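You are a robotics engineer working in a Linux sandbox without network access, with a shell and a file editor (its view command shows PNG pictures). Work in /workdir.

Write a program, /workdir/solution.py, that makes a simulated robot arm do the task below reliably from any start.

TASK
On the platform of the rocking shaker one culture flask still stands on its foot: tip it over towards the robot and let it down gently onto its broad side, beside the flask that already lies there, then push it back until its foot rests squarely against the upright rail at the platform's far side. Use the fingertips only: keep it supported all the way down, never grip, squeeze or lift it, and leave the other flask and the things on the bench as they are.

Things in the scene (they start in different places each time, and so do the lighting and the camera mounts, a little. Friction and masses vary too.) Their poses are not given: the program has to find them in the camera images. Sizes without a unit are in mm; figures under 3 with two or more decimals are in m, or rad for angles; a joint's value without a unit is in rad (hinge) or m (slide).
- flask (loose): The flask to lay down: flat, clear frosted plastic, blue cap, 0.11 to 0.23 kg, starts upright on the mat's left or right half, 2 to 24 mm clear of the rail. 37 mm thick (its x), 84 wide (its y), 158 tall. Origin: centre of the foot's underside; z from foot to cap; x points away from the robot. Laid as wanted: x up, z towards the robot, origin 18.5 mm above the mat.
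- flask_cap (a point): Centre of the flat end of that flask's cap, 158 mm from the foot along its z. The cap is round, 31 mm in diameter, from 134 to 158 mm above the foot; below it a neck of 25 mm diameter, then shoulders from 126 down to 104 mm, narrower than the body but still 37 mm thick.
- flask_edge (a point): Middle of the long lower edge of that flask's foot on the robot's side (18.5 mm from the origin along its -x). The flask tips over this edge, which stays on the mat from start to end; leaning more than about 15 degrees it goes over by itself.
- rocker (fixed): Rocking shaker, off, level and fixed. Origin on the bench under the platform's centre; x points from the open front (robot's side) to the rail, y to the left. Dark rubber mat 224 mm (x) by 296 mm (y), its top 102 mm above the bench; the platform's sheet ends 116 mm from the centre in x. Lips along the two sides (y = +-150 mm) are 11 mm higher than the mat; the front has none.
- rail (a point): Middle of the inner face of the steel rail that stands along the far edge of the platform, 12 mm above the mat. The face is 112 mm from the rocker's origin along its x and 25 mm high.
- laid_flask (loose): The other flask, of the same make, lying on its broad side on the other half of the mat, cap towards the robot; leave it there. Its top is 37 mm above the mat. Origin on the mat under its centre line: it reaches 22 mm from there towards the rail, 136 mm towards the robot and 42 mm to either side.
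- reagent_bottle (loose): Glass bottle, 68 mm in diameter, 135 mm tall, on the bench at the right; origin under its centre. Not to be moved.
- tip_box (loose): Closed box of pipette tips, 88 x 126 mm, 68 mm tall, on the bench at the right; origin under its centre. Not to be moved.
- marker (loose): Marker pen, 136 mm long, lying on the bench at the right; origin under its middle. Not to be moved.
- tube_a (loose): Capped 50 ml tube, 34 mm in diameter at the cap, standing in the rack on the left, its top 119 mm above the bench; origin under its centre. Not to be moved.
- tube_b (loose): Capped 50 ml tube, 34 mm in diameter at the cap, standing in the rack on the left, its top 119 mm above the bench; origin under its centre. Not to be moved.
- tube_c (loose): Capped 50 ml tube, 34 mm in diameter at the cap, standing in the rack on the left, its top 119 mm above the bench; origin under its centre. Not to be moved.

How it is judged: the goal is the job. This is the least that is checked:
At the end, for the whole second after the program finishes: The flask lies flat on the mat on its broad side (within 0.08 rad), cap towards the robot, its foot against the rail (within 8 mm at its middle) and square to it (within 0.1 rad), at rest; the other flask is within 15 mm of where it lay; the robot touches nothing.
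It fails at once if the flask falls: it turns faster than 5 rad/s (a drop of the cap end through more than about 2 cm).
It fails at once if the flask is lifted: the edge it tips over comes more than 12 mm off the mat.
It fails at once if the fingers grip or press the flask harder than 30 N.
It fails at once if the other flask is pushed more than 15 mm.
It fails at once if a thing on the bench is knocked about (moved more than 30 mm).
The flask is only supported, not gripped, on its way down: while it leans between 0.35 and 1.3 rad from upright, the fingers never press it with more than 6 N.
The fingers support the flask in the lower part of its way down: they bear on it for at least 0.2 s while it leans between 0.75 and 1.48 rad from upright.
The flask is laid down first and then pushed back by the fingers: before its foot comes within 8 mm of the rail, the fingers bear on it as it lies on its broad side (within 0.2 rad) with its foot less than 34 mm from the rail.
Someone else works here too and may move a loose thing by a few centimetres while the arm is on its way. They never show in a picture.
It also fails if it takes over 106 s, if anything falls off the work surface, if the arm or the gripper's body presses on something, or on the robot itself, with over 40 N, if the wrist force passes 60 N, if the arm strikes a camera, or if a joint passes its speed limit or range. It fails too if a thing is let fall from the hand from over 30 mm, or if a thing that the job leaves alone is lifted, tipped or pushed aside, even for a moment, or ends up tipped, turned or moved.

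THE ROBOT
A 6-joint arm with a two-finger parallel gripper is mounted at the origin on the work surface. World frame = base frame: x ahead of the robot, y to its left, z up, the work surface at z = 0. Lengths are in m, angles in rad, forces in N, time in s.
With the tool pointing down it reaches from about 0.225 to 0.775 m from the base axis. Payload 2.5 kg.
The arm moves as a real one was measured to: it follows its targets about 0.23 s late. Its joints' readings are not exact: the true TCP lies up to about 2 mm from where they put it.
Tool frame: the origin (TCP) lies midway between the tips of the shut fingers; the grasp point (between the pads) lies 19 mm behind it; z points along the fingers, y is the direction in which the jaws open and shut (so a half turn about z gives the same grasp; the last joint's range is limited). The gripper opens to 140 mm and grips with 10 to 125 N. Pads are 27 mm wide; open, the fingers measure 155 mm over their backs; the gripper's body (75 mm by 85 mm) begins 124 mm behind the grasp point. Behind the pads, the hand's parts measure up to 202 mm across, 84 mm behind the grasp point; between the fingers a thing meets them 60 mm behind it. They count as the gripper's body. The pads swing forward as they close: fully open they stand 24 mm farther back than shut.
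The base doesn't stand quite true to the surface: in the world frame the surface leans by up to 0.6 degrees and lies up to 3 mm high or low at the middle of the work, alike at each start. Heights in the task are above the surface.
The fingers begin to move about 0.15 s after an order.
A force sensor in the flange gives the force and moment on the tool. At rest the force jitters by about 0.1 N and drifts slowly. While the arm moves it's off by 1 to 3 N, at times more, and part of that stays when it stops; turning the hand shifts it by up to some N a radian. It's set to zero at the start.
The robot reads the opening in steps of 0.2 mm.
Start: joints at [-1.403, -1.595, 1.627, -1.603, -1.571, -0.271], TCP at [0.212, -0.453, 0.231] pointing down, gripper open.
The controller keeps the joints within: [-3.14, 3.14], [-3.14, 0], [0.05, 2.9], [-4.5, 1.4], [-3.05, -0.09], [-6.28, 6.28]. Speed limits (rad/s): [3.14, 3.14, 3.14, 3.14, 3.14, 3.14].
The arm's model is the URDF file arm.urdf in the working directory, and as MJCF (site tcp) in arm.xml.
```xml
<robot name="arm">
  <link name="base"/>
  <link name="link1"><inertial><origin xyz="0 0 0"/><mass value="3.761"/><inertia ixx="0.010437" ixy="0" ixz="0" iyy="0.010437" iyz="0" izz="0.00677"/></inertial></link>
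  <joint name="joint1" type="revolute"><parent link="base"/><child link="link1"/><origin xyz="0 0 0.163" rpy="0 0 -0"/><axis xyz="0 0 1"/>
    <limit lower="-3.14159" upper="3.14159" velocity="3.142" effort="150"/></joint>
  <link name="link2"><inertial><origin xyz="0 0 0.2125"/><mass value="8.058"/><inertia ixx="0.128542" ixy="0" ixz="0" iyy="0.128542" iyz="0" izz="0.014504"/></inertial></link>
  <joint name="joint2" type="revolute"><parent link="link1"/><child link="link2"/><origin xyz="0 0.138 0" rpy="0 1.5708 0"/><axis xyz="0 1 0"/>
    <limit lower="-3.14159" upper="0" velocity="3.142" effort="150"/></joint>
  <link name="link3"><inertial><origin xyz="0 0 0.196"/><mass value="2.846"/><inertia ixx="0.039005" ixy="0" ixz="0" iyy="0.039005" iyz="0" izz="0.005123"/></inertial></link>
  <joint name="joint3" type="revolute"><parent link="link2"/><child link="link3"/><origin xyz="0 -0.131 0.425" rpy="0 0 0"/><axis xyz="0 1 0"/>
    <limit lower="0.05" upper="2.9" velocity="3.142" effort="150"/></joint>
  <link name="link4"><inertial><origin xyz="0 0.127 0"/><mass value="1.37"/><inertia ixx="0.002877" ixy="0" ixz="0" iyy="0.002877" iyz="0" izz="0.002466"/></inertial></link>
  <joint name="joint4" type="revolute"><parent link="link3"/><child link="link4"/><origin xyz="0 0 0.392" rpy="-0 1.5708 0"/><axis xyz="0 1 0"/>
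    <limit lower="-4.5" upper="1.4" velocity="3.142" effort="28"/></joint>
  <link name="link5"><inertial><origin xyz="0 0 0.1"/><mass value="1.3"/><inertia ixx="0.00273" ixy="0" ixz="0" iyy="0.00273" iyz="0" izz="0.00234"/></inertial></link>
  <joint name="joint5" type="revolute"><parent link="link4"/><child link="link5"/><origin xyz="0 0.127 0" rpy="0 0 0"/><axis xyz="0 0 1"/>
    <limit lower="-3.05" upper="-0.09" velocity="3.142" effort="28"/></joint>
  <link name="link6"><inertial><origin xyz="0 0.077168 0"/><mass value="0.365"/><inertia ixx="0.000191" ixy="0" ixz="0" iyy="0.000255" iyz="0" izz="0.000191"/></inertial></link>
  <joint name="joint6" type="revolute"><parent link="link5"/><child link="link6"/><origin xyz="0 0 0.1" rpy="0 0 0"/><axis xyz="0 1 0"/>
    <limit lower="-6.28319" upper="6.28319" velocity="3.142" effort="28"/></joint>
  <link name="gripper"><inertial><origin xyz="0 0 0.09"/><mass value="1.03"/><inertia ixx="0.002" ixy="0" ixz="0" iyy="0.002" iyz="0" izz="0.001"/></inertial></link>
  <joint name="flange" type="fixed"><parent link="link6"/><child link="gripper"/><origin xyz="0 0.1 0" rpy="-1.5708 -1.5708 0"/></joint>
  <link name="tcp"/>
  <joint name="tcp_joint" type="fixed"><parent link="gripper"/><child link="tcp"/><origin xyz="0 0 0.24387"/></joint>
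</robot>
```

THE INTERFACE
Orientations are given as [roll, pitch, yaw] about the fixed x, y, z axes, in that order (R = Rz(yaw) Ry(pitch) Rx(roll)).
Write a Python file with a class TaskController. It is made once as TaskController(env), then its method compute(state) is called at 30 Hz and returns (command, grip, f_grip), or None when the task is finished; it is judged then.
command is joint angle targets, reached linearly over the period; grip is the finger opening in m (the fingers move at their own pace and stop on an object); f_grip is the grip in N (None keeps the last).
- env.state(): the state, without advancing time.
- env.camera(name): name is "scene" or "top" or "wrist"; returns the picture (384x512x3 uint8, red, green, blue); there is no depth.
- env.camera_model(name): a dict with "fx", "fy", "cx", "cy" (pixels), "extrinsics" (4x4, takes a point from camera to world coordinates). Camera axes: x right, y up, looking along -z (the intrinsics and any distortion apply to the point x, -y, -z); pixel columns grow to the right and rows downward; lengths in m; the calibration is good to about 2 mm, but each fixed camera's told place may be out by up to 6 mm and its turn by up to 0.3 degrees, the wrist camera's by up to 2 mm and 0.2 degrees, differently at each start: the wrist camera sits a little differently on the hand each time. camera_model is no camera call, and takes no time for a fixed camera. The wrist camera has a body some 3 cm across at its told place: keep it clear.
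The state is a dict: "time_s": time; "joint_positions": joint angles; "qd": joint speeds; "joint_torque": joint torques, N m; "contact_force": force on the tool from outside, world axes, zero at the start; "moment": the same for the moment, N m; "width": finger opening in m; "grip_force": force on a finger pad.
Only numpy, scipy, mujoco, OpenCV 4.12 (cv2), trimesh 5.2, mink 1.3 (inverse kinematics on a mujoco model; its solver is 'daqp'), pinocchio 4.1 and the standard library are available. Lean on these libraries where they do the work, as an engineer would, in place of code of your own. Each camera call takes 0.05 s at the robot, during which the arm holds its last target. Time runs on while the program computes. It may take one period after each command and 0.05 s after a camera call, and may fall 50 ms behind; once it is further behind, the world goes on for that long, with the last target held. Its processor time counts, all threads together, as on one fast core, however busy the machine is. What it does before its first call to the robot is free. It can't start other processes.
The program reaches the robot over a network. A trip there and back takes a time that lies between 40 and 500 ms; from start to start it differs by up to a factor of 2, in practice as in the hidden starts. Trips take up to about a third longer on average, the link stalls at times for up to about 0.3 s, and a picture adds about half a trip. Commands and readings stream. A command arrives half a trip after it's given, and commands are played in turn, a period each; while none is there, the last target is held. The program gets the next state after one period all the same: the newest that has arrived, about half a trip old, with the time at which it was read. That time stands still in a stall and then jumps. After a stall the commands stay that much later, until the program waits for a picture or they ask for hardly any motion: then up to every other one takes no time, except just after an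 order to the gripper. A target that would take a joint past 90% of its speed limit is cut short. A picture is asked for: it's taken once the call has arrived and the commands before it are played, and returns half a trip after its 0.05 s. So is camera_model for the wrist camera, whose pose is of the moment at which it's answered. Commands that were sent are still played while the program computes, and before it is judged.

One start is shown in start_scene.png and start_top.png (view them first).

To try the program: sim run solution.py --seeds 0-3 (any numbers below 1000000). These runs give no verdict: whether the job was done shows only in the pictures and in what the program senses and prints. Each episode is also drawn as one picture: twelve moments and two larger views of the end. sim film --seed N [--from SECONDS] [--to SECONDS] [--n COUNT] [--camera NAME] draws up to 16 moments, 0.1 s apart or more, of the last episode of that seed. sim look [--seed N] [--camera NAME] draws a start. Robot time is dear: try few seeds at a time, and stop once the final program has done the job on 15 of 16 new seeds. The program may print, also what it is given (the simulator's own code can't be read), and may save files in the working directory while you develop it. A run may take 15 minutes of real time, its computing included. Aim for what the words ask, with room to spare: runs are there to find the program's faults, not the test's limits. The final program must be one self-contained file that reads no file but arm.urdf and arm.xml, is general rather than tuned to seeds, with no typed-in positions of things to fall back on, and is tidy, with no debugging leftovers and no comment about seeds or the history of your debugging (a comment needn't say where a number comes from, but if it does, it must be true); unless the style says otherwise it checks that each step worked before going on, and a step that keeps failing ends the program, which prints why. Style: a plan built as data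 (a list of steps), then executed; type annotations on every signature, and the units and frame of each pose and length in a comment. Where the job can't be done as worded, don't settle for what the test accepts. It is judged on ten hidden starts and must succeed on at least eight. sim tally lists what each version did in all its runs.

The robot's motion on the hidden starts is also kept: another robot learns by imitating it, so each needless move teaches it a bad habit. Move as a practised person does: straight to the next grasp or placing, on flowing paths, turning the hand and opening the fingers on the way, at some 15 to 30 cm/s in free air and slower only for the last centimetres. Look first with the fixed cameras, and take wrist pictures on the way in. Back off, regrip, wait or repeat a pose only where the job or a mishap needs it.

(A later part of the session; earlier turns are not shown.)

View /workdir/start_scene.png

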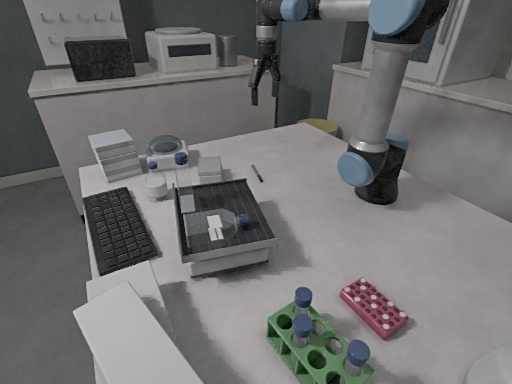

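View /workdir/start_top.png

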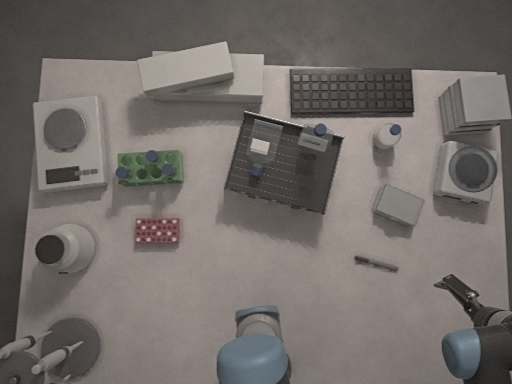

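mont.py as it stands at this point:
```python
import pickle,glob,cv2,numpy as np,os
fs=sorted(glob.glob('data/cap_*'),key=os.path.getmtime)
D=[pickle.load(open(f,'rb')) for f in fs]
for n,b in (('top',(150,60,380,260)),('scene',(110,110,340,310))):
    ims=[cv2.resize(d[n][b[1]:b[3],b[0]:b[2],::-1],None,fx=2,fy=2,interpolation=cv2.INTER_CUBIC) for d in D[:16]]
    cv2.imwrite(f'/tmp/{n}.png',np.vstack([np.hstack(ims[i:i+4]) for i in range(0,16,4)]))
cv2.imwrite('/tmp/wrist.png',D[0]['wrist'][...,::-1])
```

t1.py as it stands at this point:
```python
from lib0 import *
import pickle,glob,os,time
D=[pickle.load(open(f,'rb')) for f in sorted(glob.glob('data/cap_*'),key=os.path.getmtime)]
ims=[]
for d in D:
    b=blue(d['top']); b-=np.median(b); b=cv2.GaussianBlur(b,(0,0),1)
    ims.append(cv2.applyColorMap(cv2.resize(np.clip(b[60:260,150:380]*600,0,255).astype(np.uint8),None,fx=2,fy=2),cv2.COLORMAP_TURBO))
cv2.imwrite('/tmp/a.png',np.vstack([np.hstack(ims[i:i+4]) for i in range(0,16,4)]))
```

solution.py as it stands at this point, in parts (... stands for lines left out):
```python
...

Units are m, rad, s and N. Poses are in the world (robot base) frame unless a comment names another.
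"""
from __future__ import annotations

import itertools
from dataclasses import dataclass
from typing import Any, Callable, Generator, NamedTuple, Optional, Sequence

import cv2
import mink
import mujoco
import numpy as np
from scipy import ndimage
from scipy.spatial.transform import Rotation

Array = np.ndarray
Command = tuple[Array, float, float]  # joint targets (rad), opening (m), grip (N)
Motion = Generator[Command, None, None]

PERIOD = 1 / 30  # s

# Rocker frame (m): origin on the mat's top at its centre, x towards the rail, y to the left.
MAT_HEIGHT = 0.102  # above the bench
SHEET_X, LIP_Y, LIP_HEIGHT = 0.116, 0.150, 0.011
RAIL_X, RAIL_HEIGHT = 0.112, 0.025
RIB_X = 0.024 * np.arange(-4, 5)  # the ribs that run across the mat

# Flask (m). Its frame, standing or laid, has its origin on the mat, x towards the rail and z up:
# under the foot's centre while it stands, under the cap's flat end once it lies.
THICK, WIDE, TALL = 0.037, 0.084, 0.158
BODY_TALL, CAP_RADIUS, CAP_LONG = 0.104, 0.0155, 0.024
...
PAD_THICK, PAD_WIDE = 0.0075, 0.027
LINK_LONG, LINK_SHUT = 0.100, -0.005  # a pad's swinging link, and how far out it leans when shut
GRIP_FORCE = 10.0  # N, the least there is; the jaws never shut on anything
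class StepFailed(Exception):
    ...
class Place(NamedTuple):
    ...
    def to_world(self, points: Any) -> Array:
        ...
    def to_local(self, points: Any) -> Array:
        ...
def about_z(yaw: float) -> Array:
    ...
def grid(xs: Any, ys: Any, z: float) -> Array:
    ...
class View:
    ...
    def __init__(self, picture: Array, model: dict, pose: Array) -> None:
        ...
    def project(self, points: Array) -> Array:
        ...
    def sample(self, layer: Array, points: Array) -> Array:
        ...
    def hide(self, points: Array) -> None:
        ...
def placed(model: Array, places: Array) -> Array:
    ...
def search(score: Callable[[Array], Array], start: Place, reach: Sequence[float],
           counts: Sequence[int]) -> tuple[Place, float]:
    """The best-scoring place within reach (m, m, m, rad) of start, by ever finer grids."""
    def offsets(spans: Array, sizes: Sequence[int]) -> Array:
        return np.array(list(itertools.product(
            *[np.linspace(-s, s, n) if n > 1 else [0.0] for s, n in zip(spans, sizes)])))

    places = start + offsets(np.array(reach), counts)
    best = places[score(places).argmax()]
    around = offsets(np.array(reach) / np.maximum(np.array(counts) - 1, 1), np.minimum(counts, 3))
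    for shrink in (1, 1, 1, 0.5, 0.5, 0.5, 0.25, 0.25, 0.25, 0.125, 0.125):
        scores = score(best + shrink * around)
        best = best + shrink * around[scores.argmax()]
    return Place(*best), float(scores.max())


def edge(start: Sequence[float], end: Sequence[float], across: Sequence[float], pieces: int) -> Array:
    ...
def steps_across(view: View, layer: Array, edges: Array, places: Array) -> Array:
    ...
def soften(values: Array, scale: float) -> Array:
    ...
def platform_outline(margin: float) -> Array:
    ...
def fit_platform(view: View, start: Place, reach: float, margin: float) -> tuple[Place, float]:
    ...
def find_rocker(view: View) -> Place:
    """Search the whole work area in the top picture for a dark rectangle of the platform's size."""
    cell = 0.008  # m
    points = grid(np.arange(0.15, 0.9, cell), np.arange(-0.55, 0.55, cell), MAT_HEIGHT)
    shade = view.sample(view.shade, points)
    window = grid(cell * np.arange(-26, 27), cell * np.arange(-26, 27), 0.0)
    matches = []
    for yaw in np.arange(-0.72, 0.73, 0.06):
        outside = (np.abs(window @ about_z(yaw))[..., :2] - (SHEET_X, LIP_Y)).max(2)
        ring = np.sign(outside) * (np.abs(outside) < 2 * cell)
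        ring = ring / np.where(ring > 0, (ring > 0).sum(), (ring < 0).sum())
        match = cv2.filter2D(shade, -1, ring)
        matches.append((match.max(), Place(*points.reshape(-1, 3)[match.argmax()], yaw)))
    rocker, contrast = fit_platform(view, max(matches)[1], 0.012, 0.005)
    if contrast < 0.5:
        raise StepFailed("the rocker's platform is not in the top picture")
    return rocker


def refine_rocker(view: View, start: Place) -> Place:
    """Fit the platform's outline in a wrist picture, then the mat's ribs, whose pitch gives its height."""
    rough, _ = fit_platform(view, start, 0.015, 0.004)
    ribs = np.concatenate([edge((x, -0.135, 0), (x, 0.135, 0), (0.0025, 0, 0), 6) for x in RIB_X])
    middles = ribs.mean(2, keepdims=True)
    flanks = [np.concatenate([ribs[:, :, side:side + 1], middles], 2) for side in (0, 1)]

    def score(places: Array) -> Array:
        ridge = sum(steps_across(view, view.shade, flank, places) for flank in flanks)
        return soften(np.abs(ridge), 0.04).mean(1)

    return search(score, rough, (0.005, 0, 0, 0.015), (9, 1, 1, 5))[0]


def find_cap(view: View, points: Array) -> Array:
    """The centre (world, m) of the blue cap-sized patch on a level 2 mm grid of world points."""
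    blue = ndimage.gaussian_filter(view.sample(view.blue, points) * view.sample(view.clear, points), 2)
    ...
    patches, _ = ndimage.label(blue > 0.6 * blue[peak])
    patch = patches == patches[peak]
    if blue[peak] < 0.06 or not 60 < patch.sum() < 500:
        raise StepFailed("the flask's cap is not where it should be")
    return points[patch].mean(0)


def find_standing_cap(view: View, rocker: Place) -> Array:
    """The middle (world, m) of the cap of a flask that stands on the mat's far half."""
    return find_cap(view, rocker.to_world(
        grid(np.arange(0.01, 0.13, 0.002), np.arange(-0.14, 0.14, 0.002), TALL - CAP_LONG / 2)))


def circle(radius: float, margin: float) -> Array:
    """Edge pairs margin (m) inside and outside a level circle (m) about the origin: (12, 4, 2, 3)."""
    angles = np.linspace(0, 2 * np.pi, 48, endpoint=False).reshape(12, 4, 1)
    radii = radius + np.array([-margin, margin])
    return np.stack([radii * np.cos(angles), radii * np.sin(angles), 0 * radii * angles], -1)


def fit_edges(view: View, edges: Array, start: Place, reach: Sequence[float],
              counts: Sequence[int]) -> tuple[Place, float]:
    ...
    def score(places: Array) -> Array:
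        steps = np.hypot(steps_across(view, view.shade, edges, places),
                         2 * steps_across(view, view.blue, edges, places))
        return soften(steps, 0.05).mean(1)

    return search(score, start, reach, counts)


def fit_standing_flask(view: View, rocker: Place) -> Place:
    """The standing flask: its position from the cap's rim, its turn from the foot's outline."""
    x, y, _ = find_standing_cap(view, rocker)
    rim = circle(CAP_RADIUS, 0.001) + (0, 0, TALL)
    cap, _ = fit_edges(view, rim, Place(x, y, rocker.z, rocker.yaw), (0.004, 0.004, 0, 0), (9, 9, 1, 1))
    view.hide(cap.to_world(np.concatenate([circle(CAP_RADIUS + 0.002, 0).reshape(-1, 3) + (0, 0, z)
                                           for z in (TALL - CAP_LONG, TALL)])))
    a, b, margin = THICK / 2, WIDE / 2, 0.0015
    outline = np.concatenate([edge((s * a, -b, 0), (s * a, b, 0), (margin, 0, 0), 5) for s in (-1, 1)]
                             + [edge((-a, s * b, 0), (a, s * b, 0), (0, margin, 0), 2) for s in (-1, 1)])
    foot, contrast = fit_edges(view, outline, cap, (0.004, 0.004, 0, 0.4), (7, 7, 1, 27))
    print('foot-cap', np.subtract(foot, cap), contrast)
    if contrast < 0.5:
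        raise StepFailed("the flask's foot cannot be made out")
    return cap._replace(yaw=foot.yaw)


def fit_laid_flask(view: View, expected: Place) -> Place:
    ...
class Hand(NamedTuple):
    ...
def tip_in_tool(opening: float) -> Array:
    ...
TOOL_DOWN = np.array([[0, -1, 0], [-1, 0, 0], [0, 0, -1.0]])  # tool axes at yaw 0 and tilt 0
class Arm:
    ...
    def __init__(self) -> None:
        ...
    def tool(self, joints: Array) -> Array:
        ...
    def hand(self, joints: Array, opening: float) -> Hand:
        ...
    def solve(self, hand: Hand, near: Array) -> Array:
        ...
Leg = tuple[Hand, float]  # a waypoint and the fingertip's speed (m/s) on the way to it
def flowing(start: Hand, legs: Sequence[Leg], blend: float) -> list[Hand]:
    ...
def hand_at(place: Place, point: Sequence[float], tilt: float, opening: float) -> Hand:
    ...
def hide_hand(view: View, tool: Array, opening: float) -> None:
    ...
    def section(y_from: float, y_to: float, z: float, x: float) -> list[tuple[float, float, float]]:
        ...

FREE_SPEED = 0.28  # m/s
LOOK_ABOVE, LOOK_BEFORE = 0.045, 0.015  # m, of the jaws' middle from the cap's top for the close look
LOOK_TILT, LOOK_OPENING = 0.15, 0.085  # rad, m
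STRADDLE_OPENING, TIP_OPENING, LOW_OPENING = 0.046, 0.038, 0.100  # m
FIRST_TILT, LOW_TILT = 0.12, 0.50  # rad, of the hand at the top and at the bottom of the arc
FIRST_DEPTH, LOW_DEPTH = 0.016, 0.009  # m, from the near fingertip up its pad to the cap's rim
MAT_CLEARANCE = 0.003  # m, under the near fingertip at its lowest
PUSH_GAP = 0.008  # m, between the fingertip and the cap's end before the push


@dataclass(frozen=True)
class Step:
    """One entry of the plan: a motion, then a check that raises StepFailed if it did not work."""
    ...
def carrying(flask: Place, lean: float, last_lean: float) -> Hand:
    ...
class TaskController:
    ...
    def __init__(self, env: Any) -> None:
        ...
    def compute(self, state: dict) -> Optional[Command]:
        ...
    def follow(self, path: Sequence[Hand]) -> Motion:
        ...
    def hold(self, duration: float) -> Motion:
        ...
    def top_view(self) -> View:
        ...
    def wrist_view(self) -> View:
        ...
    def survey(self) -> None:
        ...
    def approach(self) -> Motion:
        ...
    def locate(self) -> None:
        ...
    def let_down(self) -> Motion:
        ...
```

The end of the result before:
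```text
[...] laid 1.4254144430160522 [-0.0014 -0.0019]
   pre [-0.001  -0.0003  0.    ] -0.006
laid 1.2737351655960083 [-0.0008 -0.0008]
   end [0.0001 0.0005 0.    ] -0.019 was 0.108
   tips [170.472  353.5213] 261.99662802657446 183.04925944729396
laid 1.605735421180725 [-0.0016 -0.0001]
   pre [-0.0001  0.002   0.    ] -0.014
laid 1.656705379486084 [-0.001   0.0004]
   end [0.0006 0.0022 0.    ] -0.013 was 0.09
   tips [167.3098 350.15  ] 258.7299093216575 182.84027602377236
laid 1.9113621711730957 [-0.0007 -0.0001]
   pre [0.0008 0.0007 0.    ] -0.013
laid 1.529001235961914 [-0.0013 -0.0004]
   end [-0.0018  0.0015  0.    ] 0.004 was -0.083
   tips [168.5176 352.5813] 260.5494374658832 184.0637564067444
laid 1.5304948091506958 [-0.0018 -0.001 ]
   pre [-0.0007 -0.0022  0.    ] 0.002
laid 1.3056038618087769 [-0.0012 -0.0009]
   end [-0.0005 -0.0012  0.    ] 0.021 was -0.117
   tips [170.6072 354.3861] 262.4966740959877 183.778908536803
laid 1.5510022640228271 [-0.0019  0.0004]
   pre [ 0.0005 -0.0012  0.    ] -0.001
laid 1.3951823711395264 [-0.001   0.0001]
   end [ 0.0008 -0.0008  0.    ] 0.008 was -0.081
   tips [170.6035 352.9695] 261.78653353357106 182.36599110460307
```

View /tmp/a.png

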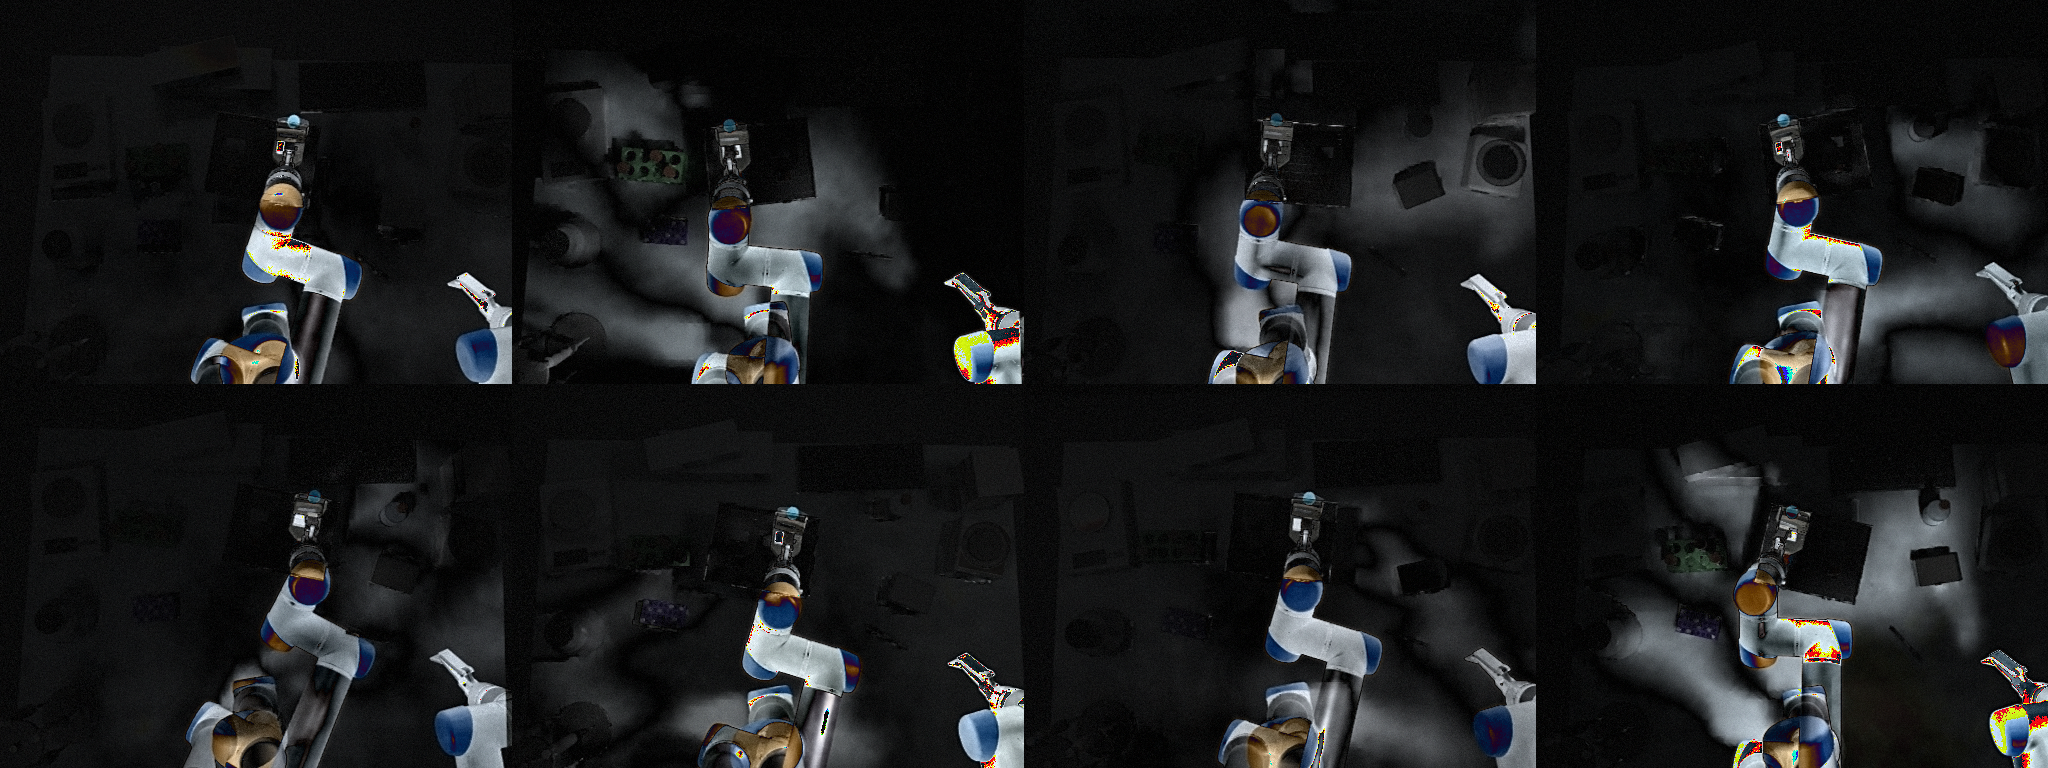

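```bash
cd /workdir; python - <<'E'
import re
s=open('solution.py').read()
s=re.sub(r"    print\('(laid|foot-cap)'.*\n","",s)
s=s.replace('''# Rocker frame (m): origin on the mat's top at its centre, x towards the rail, y to the left.
MAT_HEIGHT = 0.102  # above the bench
''','''BENCH_Z = -0.0011  # m, world height of the bench at the work as the joints read it, measured by touch

# Rocker frame (m): origin on the mat's top at its centre, x towards the rail, y to the left.
MAT_HEIGHT = 0.102  # above the bench
''').replace("np.arange(-0.55, 0.55, cell), MAT_HEIGHT)","np.arange(-0.55, 0.55, cell), BENCH_Z + MAT_HEIGHT)")
s=s.replace("then the mat's ribs, whose pitch gives its height.","then sharpen x and yaw on the mat's ribs.")
s=s.replace('''    """The best-scoring place within reach (m, m, m, rad) of start, by ever finer grids."""''','''    """The best-scoring place and its score: a grid within reach (m, m, m, rad) of start, then finer steps."""''')
a=s.index('def find_standing_cap'); b=s.index('def circle')
s=s[:a]+'''def find_standing_flask(view: View, rocker: Place) -> Place:
    """Roughly where a flask stands on the mat's far half, by its cap; its turn is taken as the rocker's."""
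    points = grid(np.arange(0.01, 0.13, 0.002), np.arange(-0.14, 0.14, 0.002), TALL - CAP_LONG / 2)
    x, y, _ = find_cap(view, rocker.to_world(points))
    return rocker._replace(x=x, y=y)


'''+s[b:]
s=s.replace('''def fit_standing_flask(view: View, rocker: Place) -> Place:
    """The standing flask: its position from the cap's rim, its turn from the foot's outline."""
    x, y, _ = find_standing_cap(view, rocker)
''','''def fit_standing_flask(view: View, expected: Place) -> Place:
    """The standing flask near where it is expected: position from the cap's rim, turn from the foot."""
    span = np.arange(-0.066, 0.067, 0.002)
    x, y, _ = find_cap(view, expected.to_world(grid(span, span, TALL - CAP_LONG / 2)))
''').replace("Place(x, y, rocker.z, rocker.yaw), (0.004, 0.004, 0, 0), (9, 9, 1, 1))","expected._replace(x=x, y=y), (0.012, 0.012, 0, 0), (21, 21, 1, 1))")
s=s.replace("sharpen x and yaw","sharpen x and yaw").replace("(0.005, 0, 0, 0.015)","(0.005, 0, 0, 0.015)")
a=s.index('MAT_CLEARANCE =')
s=s[:a]+'''MAT_CLEARANCE = 0.0012  # m, under the near fingertip at its lowest
PUSH_GAP = 0.008  # m, between the fingertip and the cap's end before the push
STEER_POINT = 0.150  # m from the cap's end: the point of the flask that keeps its lane as it is turned square
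RAIL_DOUBT = 0.0045  # m, by which the rail may lie nearer or farther than it is seen
SEAT_LEAD = 0.001  # m, most by which the target leads the fingertip at the rail: some 15 N per mm
SEAT_SPEED, SEAT_TIME = 0.004, 10.0  # m/s, s: the limits while feeling for the rail
RAIL_TOUCH = 2.5  # N on the pad's sensor; a sliding flask gives about 1
BUMP_FORCE = 15.0  # N at the wrist, far more than the flask weighs
MOVED = 0.015  # m; a flask found further off than this is approached and looked at anew
HOME_GAP, HOME_TURN = 0.005, 0.06  # m, rad: how near the rail and how square the flask must be seen


@dataclass(frozen=True)
class Step:
    """One entry of the plan: a motion, then a look that raises StepFailed if all is not as it should be."""
    name: str
    move: Callable[[], Iterable[Command]]
    check: Callable[[], None]
    tries: int


def carrying(flask: Place, lean: float, last_lean: float) -> Hand:
    """The hand whose near pad bears the cap's rim while the flask leans (rad) over its near edge.

    The rim creeps towards the fingertip, so that friction helps to hold it. The jaws stay wider than
    the cap, and widen once the flask is past its balance to keep the far finger off its body.
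    """
    share = lean / last_lean
    tilt = FIRST_TILT + (LOW_TILT - FIRST_TILT) * share
    depth = FIRST_DEPTH + (LOW_DEPTH - FIRST_DEPTH) * share
    rim = Rotation.from_euler("y", -lean).apply([THICK / 2 - CAP_RADIUS, 0, TALL]) - (THICK / 2, 0, 0)
    opening = np.interp(lean, [0.45, last_lean], [TIP_OPENING, LOW_OPENING])
    return hand_at(flask, rim + depth * np.array([np.sin(tilt), 0, -np.cos(tilt)]), tilt, opening)


def pushing(laid: Place, x: float, z: float = THICK / 2) -> Hand:
    """The hand in line with a laid flask, its near fingertip at x and z (m) in that flask's frame."""
    return hand_at(laid, (x, 0, z), LOW_TILT, LOW_OPENING)


class TaskController:
    """Runs the plan, one command per call of compute."""

    rocker: Place
    standing: Place  # the flask before it is tipped
    laid: Place  # the flask once it lies

    def __init__(self, env: Any) -> None:
        cv2.setNumThreads(1)
        self.env, self.arm = env, Arm()
        self.state = env.state()
        self.joints = np.array(self.state["joint_positions"])  # rad, as last commanded
        self.hand = self.arm.hand(self.joints, self.state["width"])  # as last commanded
        self.wrist_model = env.camera_model("wrist")
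        # Camera frame to tool frame (4x4, m).
        self.mount = np.linalg.inv(self.arm.tool(self.joints)) @ self.wrist_model["extrinsics"]
        self.felt_rail = False
        self.commands = self.execute([
            Step("find the rocker and the flask", tuple, self.survey, tries=3),
            Step("come above the cap", self.approach, self.locate_standing, tries=4),
            Step("tip the flask and let it down", self.let_down, self.locate_laid, tries=1),
            Step("push the flask to the rail", self.push, self.confirm_home, tries=3)])

    def compute(self, state: dict) -> Optional[Command]:
        """The next command, or None when the plan has ended."""
        self.state = state
        return next(self.commands, None)

    def execute(self, plan: Sequence[Step]) -> Motion:
        """Carry out the steps in turn; one that fails all its tries ends the program."""
        for step in plan:
            for attempt in range(1, step.tries + 1):
                try:
                    yield from step.move()
                    step.check()
                    break
                except StepFailed as reason:
                    print(f"{step.name}, try {attempt} of {step.tries}: {reason}")
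            else:
                print(f"Stopped: could not {step.name}.")
                return
        print("Done: the flask lies square against the rail.")

    # Looks.

    def wrist_view(self) -> View:
        """A wrist picture, posed by the joint readings that arrive with it."""
        picture = self.env.camera("wrist")
        self.state = self.env.state()
        tool = self.arm.tool(self.state["joint_positions"])
        view = View(picture, self.wrist_model, tool @ self.mount)
        hide_hand(view, tool, self.state["width"])
        return view

    def survey(self) -> None:
        """Find the rocker and the standing flask in the top picture."""
        model = self.env.camera_model("top")
        view = View(self.env.camera("top"), model, model["extrinsics"])
        self.rocker = find_rocker(view)
        self.standing = find_standing_flask(view, self.rocker)

    def locate_standing(self) -> None:
        """Measure the rocker and the flask from close by, and check that the hand is above the cap."""
        view, expected = self.wrist_view(), self.standing
        self.rocker = refine_rocker(view, self.rocker)
        self.standing = fit_standing_flask(view, expected)
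        off = np.linalg.norm(expected.to_local(self.standing[:3]))
        if off > MOVED:
            raise StepFailed(f"the flask stands {off * 1000:.0f} mm from where it was seen")

    def locate_laid(self) -> None:
        """Check that the flask lies on the mat, and measure where."""
        self.laid = fit_laid_flask(self.wrist_view(), self.laid)

    def confirm_home(self) -> None:
        """Check that the flask lies square with its foot at the rail."""
        self.locate_laid()
        gap = RAIL_X - self.rocker.to_local(self.laid.to_world((TALL, 0, 0)))[0]
        turn = self.laid.yaw - self.rocker.yaw
        if abs(gap) > HOME_GAP or abs(turn) > HOME_TURN:
            raise StepFailed(f"the foot is {gap * 1000:.1f} mm from the rail and {turn:.2f} rad off square")
        if not self.felt_rail:
            raise StepFailed("the rail was not felt")

    # Motions.

    def command(self, hand: Hand) -> Command:
        """The command for a hand pose, which is kept as the last one given."""
        self.hand, self.joints = hand, self.arm.solve(hand, self.joints)
        return self.joints, hand.opening, GRIP_FORCE

    def measured(self) -> Hand:
        """The hand's pose by the newest joint readings."""
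        return self.arm.hand(self.state["joint_positions"], self.hand.opening)

    def follow(self, legs: Sequence[Leg], blend: float) -> Motion:
        """Flow through the waypoints, rounding over blend (s)."""
        yield from map(self.command, flowing(self.hand, legs, blend))

    def approach(self) -> Motion:
        """Sweep to just above the cap, rising early, and let the arm catch up for the picture."""
        half = LOOK_OPENING / 2
        look = hand_at(self.standing, (-LOOK_BEFORE - half, 0, TALL + LOOK_ABOVE - half * np.sin(LOOK_TILT)),
                       LOOK_TILT, LOOK_OPENING)
        start, end = np.array(self.hand), np.array(look)
        bow = np.array([0, 0, 1.3 * max(look.z - self.hand.z, 0), 0, 0, 0])
        yield from self.follow([(Hand(*(start + s * (end - start) + s * (1 - s) * bow)), FREE_SPEED)
                                for s in np.linspace(0.1, 1, 10)], blend=0.8)
        yield from map(self.command, [look] * 3)

    def let_down(self) -> Motion:
        """Straddle the cap, lead it down its arc, and slip the fingertip out and up to the cap's end."""
        flask, near = self.standing, -STRADDLE_OPENING / 2
        self.laid = Place(*flask.to_world((-THICK / 2 - TALL, 0, 0)), flask.yaw)
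        low = MAT_CLEARANCE + PAD_THICK * np.sin(LOW_TILT)  # m, of the tip's inner edge above the mat
        last_lean = float(np.arccos((low + LOW_DEPTH * np.cos(LOW_TILT) - (THICK / 2 - CAP_RADIUS)) / TALL))
        straddle = [
            (hand_at(flask, (near - 0.002, 0, TALL + 0.012), FIRST_TILT, STRADDLE_OPENING + 0.004), 0.12),
            (hand_at(flask, (near + 0.002, 0, TALL - FIRST_DEPTH), FIRST_TILT, STRADDLE_OPENING), 0.07)]
        arc = [(carrying(flask, lean, last_lean),
                np.interp(lean, [0.35, 0.6, 1.2, last_lean], [0.05, 0.12, 0.12, 0.03]))
               for lean in np.linspace(0.1, last_lean, 30)]
        slip_out = [(pushing(self.laid, -0.005, low), 0.015), (pushing(self.laid, -PUSH_GAP), 0.05)]
        for command in self.follow(straddle + arc + slip_out, blend=0.35):
            if np.linalg.norm(self.state["contact_force"]) > BUMP_FORCE:
                yield self.command(self.measured())
                raise StepFailed("the hand ran into something")
            yield command

    def push(self) -> Motion:
        """Slide the flask up to the rail, turning it square on the way; seat it and draw away."""
        lane = self.rocker.to_local(self.laid.to_world((STEER_POINT, 0, 0)))[1]
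        home = Place(*self.rocker.to_world((RAIL_X - TALL, lane, 0)), self.rocker.yaw)
        _, aside, height = self.laid.to_local(self.hand[:3])
        legs = []
        if abs(aside) > 0.005 or height > THICK:
            legs.append((pushing(self.laid, -PUSH_GAP), 0.12))
        if home.to_local(self.laid[:3])[0] < -RAIL_DOUBT:
            legs.append((pushing(self.laid, 0.0), 0.05))
        legs.append((pushing(home, -RAIL_DOUBT), 0.06))
        for command in self.follow(legs, blend=0.3):
            if self.state["grip_force"] > 2 * RAIL_TOUCH:
                break
            yield command
        yield from self.seat(home)
        self.laid = home
        reached = home.to_local(self.measured()[:3])[0]
        yield self.command(pushing(home, reached - 0.0005))
        yield from self.follow([(pushing(home, reached - 0.008), 0.08),
                                (pushing(home, reached - 0.025, 0.08), 0.18)], blend=0.3)

    def seat(self, home: Place) -> Motion:
        """Creep on until the pad feels the rail stop the flask.

        The target never leads the measured fingertip by more than SEAT_LEAD, which bounds the force
        however late the readings come.
        """
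        target = home.to_local(self.hand[:3])[0]  # m, along home's x
        for _ in range(round(SEAT_TIME / PERIOD)):
            reached = home.to_local(self.measured()[:3])[0]
            self.felt_rail = self.state["grip_force"] > RAIL_TOUCH
            if self.felt_rail or reached > RAIL_DOUBT:
                return
            target += np.clip(reached + SEAT_LEAD - target, 0, SEAT_SPEED * PERIOD)
            yield self.command(pushing(home, target))
'''
s=s.replace("Generator, NamedTuple","Generator, Iterable, NamedTuple")
open('solution.py','w').write(s)
E
cat > dev.txt <<'E'

import pickle
class Env:
    def __init__(s,e): s.e=e; s.pics=[]
    def state(s): return s.e.state()
    def camera_model(s,n): return s.e.camera_model(n)
    def camera(s,n):
        im=s.e.camera(n); s.pics.append((n,im,None if n=='wrist' else s.e.camera_model(n),s.e.state())); return im
Base=TaskController
SHIFT=None
class TaskController(Base):
    def __init__(s,env):
        s.log=[]; s.tag=''; super().__init__(Env(env))
    def survey(s):
        super().survey(); s.top=s.standing; s.tag='app'
        if SHIFT:
            a=int(s.top.x*1e7)%8*np.pi/4; s.standing=s.standing._replace(x=s.top.x+SHIFT*np.cos(a),y=s.top.y+SHIFT*np.sin(a)); print('shift dir',round(a,2))
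    def let_down(s): s.tag='down'; return super().let_down()
    def push(s): s.tag='push'; s.pre=s.laid; return super().push()
    def seat(s,h):
        s.tag='seat'; yield from super().seat(h); s.tag='away'; s.touch=h.to_local(s.measured()[:3])[0]
    def compute(s,st):
        c=super().compute(st); s.log.append((s.tag,st,tuple(s.hand)))
        if c is None:
            k=int(s.env.pics[0][2]["extrinsics"][0][3]*1e7)
            pickle.dump(dict(log=s.log,pics=s.env.pics,wm=s.wrist_model,mount=s.mount,rocker=tuple(s.rocker),flask=tuple(s.standing)),open(f'data/dev_{k}.pkl','wb'))
            g=lambda T:[l[1]['grip_force'] for l in s.log if l[0]==T]
            e=Place(*s.standing.to_world((-THICK/2-TALL,0,0)),s.standing.yaw)
            print(k,'top->wrist',np.round(s.top.to_local(s.standing[:3])[:2]*1e3,1),'in rocker',np.round(s.rocker.to_local(s.standing[:3])[:2]*1e3),'yaw %.3f'%(s.standing.yaw-s.rocker.yaw),'slid',np.round(e.to_local(s.pre[:3])[:2]*1e3,1))
            print('pad max',[round(max(g(T)),1) for T in('down','push','seat','away')],'seat %.1fs at %.1f'%(len(g('seat'))/30,s.touch*1e3),'end gap %.1f yaw %.3f'%(1e3*(RAIL_X-s.rocker.to_local(s.laid.to_world((TALL,0,0)))[0]),s.laid.yaw-s.rocker.yaw))
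            print(''.join('%x'%min(15,round(x*20)) for x in g('down')))
        return c
E
cat solution.py dev.txt > exp.py; sim run exp.py --seeds 20-23 | grep -v drawn
mkdir -p tops; for s in $(seq 100 179); do f=$(sim look --seed $s --camera top | awk '{print $2}'); mv $f tops/$s.png; done
cat > t8.py <<'E'
from solution import *
import solution,pickle,glob
D=[pickle.load(open(f,'rb'))['top_m'] for f in glob.glob('data/cap_*')]
m=D[0]; T=np.mean([d['extrinsics'] for d in D],0); T[:3,:3]=Rotation.from_matrix(T[:3,:3]).as_matrix()
R=[]
for f in sorted(glob.glob('tops/*')):
    v=View(cv2.imread(f)[...,::-1],m,T)
    try:
        r=find_rocker(v); c=find_standing_flask(v,r); l=r.to_local(c[:3])
        b=ndimage.gaussian_filter(v.sample(v.blue,c.to_world(grid(np.arange(-.03,.03,.002),np.arange(-.03,.03,.002),.146))),2)
        R.append([*r,*l[:2],abs(l[1]),fit_platform(v,r,.002,.005)[1],b.max(),(b>.6*b.max()).sum()])
    except StepFailed as e: print(f,e)
np.set_printoptions(precision=3,suppress=True); R=np.array(R); print(len(R),R.min(0),R.max(0),np.sort(R[:,-2])[:8],sep='\n')
E
python t8.py
```

```text
seed 20: ran (16.68 s, 0.24 s of it while the program computed)
  peaks (forces smoothed over 0.04 s; joint_speed as a share of its limit): {'wrist_N': 14.11, 'joint_speed': 0.24}
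  printed:
    Done: the flask lies square against the rail.
    3984705 top->wrist [2.4 5.1] in rocker [77. 61.] yaw 0.119 slid [-1.  -0.1]
    pad max [0.3, 0.7, 2.3, 6.1] seat 2.5s at -1.4 end gap 0.9 yaw -0.009
    00000000000000000000000000000000000000000000004222221111111111110000000000400200000000000011111122222233333334444444444445644444544444444444445555000000
seed 21: ran (17.54 s, 0.23 s of it while the program computed)
  peaks (forces smoothed over 0.04 s; joint_speed as a share of its limit): {'wrist_N': 13.01, 'joint_speed': 0.25}
  printed:
    Done: the flask lies square against the rail.
    3978562 top->wrist [-4.1 -9.1] in rocker [78. 72.] yaw -0.082 slid [1.3 3.2]
    pad max [0.4, 0.7, 2.5, 5.7] seat 2.9s at -1.4 end gap 1.7 yaw 0.029
    00000000000000000000000000000000000000000000000222221111111111110000000000900112405532222224222433333344444445444444444455554545444444444444442000000000
seed 22: ran (16.13 s, 0.21 s of it while the program computed)
  peaks (forces smoothed over 0.04 s; joint_speed as a share of its limit): {'wrist_N': 14.99, 'joint_speed': 0.23}
  printed:
    Done: the flask lies square against the rail.
    3704577 top->wrist [4.6 4.5] in rocker [77. 76.] yaw 0.090 slid [-0.9 -0.9]
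    pad max [0.4, 0.6, 2.4, 6.3] seat 2.0s at -2.6 end gap 2.5 yaw -0.015
    000000000000000000000000000000000000000000000002222111111111111100000000000800123444321111222222223333333434346544444444444444444444444444444444444000000
seed 23: ran (15.14 s, 0.23 s of it while the program computed)
  peaks (forces smoothed over 0.04 s; joint_speed as a share of its limit): {'wrist_N': 12.94, 'joint_speed': 0.25}
  printed:
    Done: the flask lies square against the rail.
    3888761 top->wrist [3.5 6.5] in rocker [ 83. -71.] yaw -0.052 slid [-0.6  0.6]
    pad max [0.3, 0.9, 2.4, 5.6] seat 2.0s at -1.7 end gap 1.8 yaw -0.020
    000000000000000000000000000000000000000000011222211111111111100000000000031112345422122222222333333344444444444444444444444444444444444444444410000000000
4 run
tops/107.png the flask's cap is not where it should be
tops/114.png the flask's cap is not where it should be
tops/116.png the flask's cap is not where it should be
tops/119.png the flask's cap is not where it should be
tops/122.png the flask's cap is not where it should be
tops/128.png the flask's cap is not where it should be
tops/131.png the flask's cap is not where it should be
tops/143.png the flask's cap is not where it should be
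tops/171.png the flask's cap is not where it should be
71
[  0.553  -0.075   0.101  -0.242   0.071  -0.078   0.061   1.007   0.116
 145.   ]
[  0.633   0.058   0.101   0.261   0.091   0.081   0.081   1.879   0.208
 223.   ]
[0.116 0.122 0.125 0.127 0.133 0.135 0.142 0.143]
```

```bash
cd /workdir; cat > t9.py <<'E'
exec(open('t8.py').read().split('R=[]')[0])
ims=[]
for s in (107,114,116,119,122,128,131,143,171):
    im=cv2.imread(f'tops/{s}.png'); v=View(im[...,::-1],m,T); r=find_rocker(v)
    b=ndimage.gaussian_filter(v.sample(v.blue,r.to_world(grid(np.arange(0.01, 0.13, 0.002), np.arange(-0.14, 0.14, 0.002),.146))),2)
    print(s,np.round(r,3),b.max(),(b>.6*b.max()).sum())
    for p in v.project(r.to_world(platform_outline(0).reshape(-1,3))): cv2.circle(im,tuple(int(x) for x in p),0,(0,0,255))
    ims.append(cv2.resize(im[50:270,130:400],None,fx=2,fy=2))
cv2.imwrite('/tmp/a.png',np.vstack([np.hstack(ims[i:i+3]) for i in (0,3,6)]))
E
python t9.py
```

View /tmp/a.png

```text
107 [ 0.89  -0.245  0.101  0.05 ] 0.011449264 4269
114 [ 0.894 -0.217  0.101  0.015] 0.021148013 1572
116 [ 0.903 -0.188  0.101  0.035] 0.018806841 8400
119 [ 0.895 -0.302  0.101  0.051] 0.02345055 8400
122 [ 0.895 -0.264  0.101  0.074] 0.012718063 422
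128 [ 0.9   -0.188  0.101  0.049] 0.024465512 8400
131 [ 0.902 -0.294  0.101  0.015] 0.020838412 3421
143 [ 0.895 -0.211  0.101  0.064] 0.016870504 8400
171 [ 0.9   -0.181  0.101  0.065] 0.015664063 8400
```

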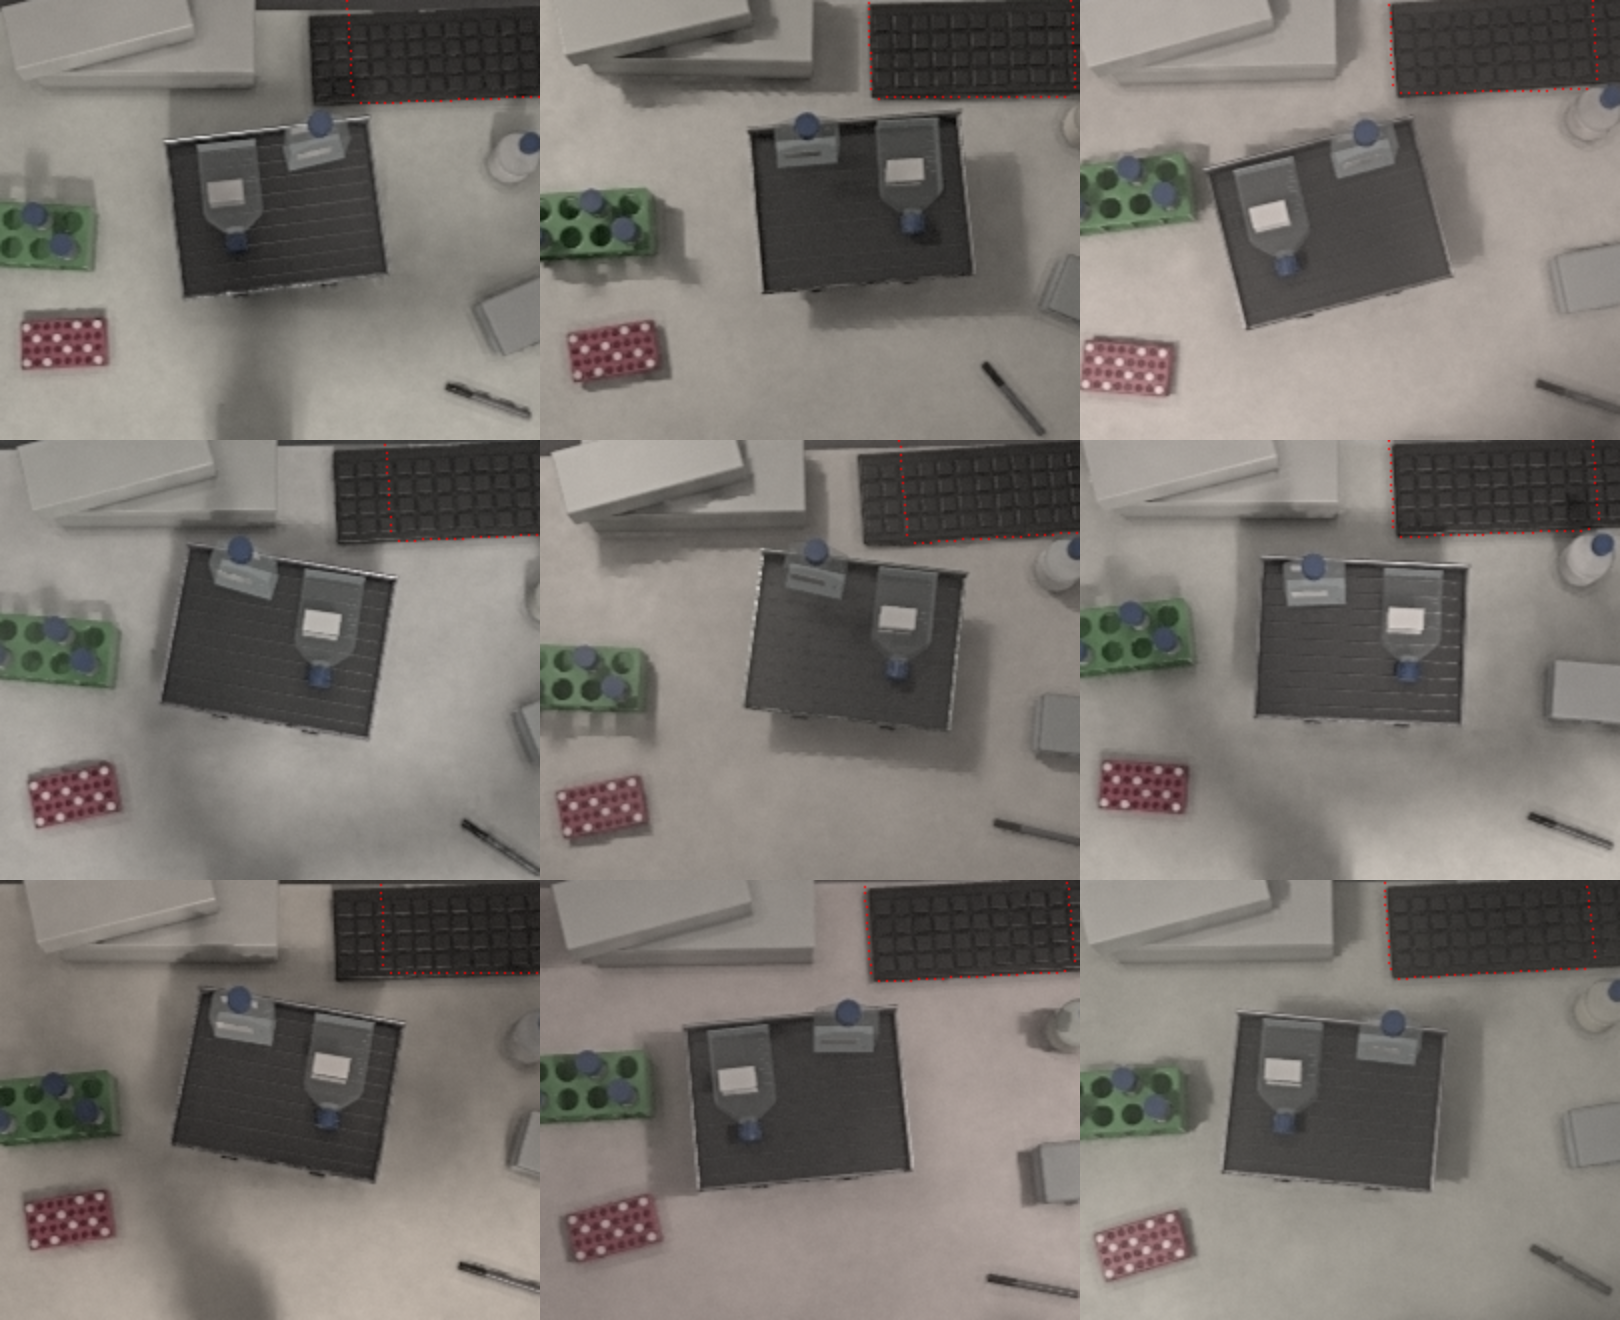

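```bash
cd /workdir; python - <<'E'
s=open('solution.py').read()
s=s.replace("np.arange(0.15, 0.9, cell)","np.arange(0.1, 0.95, cell)")
s=s.replace("        match = cv2.filter2D(shade, -1, ring)\n","        match = cv2.filter2D(shade, -1, ring, borderType=cv2.BORDER_REPLICATE) * in_reach\n")
s=s.replace("    shade = view.sample(view.shade, points)\n","    shade = view.sample(view.shade, points)\n    in_reach = np.linalg.norm(points[..., :2], axis=2) < REACH\n")
s=s.replace("PERIOD = 1 / 30  # s\n","PERIOD = 1 / 30  # s\nREACH = 0.775  # m, of the arm from its base axis\n")
s=s.replace("Search the whole work area in","Search the arm's reach in")
open('solution.py','w').write(s)
E
python t8.py; cat solution.py dev.txt | sed 's/^SHIFT=None/SHIFT=.035/' > exp.py; sim run exp.py --seeds 30-34 | grep -v drawn
```

```text
80
[  0.553  -0.075   0.101  -0.242   0.068  -0.078   0.061   1.001   0.116
 145.   ]
[  0.633   0.058   0.101   0.261   0.091   0.081   0.081   1.879   0.208
 223.   ]
[0.116 0.122 0.125 0.127 0.133 0.134 0.135 0.142]
seed 30: ran (17.87 s, 0.34 s of it while the program computed)
  peaks (forces smoothed over 0.04 s; joint_speed as a share of its limit): {'wrist_N': 13.45, 'joint_speed': 0.23}
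  printed:
    shift dir 4.71
    come above the cap, try 1 of 4: the flask stands 39 mm from where it was seen
    Done: the flask lies square against the rail.
    3795087 top->wrist [7.8 2.6] in rocker [83. 73.] yaw -0.083 slid [0.3 0.5]
    pad max [0.5, 1.1, 2.2, 5.8] seat 2.4s at -1.5 end gap 0.6 yaw 0.000
    00000000000000000000000000000000000000000000a32232222222111111111000000001024545670645334444654656566667777777777777777777777777777777777777777400000000
seed 31: ran (19.72 s, 0.15 s of it while the program computed)
  peaks (forces smoothed over 0.04 s; joint_speed as a share of its limit): {'wrist_N': 13.09, 'joint_speed': 0.22}
  printed:
    shift dir 5.5
    come above the cap, try 1 of 4: the flask stands 39 mm from where it was seen
    Done: the flask lies square against the rail.
    3778357 top->wrist [-10.5  -1.8] in rocker [ 87. -73.] yaw -0.057 slid [1.6 2.8]
    pad max [0.3, 1.3, 2.3, 5.7] seat 4.9s at 3.8 end gap -2.1 yaw -0.002
    00000000000000000000000000000000000000000033322222111111111110000000000010000000000000001111112222233333344444444444455555555555555555530000000000000000
seed 32: ran (18.17 s, 0.28 s of it while the program computed)
  peaks (forces smoothed over 0.04 s; joint_speed as a share of its limit): {'wrist_N': 13.03, 'joint_speed': 0.25}
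  printed:
    shift dir 0.79
    come above the cap, try 1 of 4: the flask stands 41 mm from where it was seen
    Done: the flask lies square against the rail.
    3916650 top->wrist [  1.7 -10.4] in rocker [82. 75.] yaw 0.055 slid [0.9 3.3]
    pad max [0.4, 1.1, 2.3, 5.7] seat 3.0s at 0.3 end gap -1.4 yaw 0.010
    00000000000000000000000000000000000000000081112222222111111111100000000010000000013566666666666666666666667666666666666666667777766666666666400000000000
seed 33: ran (20.12 s, 0.42 s of it while the program computed)
  peaks (forces smoothed over 0.04 s; joint_speed as a share of its limit): {'wrist_N': 14.3, 'joint_speed': 0.24}
  printed:
    shift dir 0.0
    come above the cap, try 1 of 4: the flask stands 34 mm from where it was seen
    Done: the flask lies square against the rail.
    3968115 top->wrist [ 0.1 -2.6] in rocker [ 80. -72.] yaw 0.022 slid [1.3 2.2]
    pad max [0.5, 0.7, 2.2, 6.0] seat 4.3s at 1.8 end gap -2.3 yaw -0.010
    00000000000000000000000000000000000000000000000001022222222111111111100000000900230506765433334464455555666666778677777777777777777777777777777773000000
seed 34: ran (18.2 s, 0.2 s of it while the program computed)
  peaks (forces smoothed over 0.04 s; joint_speed as a share of its limit): {'wrist_N': 15.96, 'joint_speed': 0.24}
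  printed:
    shift dir 3.14
    come above the cap, try 1 of 4: the flask stands 35 mm from where it was seen
    Done: the flask lies square against the rail.
    3768095 top->wrist [5.2 5. ] in rocker [78. 73.] yaw 0.102 slid [-1.   1.3]
    pad max [0.3, 1.1, 1.9, 6.7] seat 2.4s at -2.0 end gap 1.2 yaw -0.012
    000000000000000000000000000000000000000000000001222222222111111111110000000000210350014333353333454555556666666776666666666666666666666666666666666630000
5 run
```

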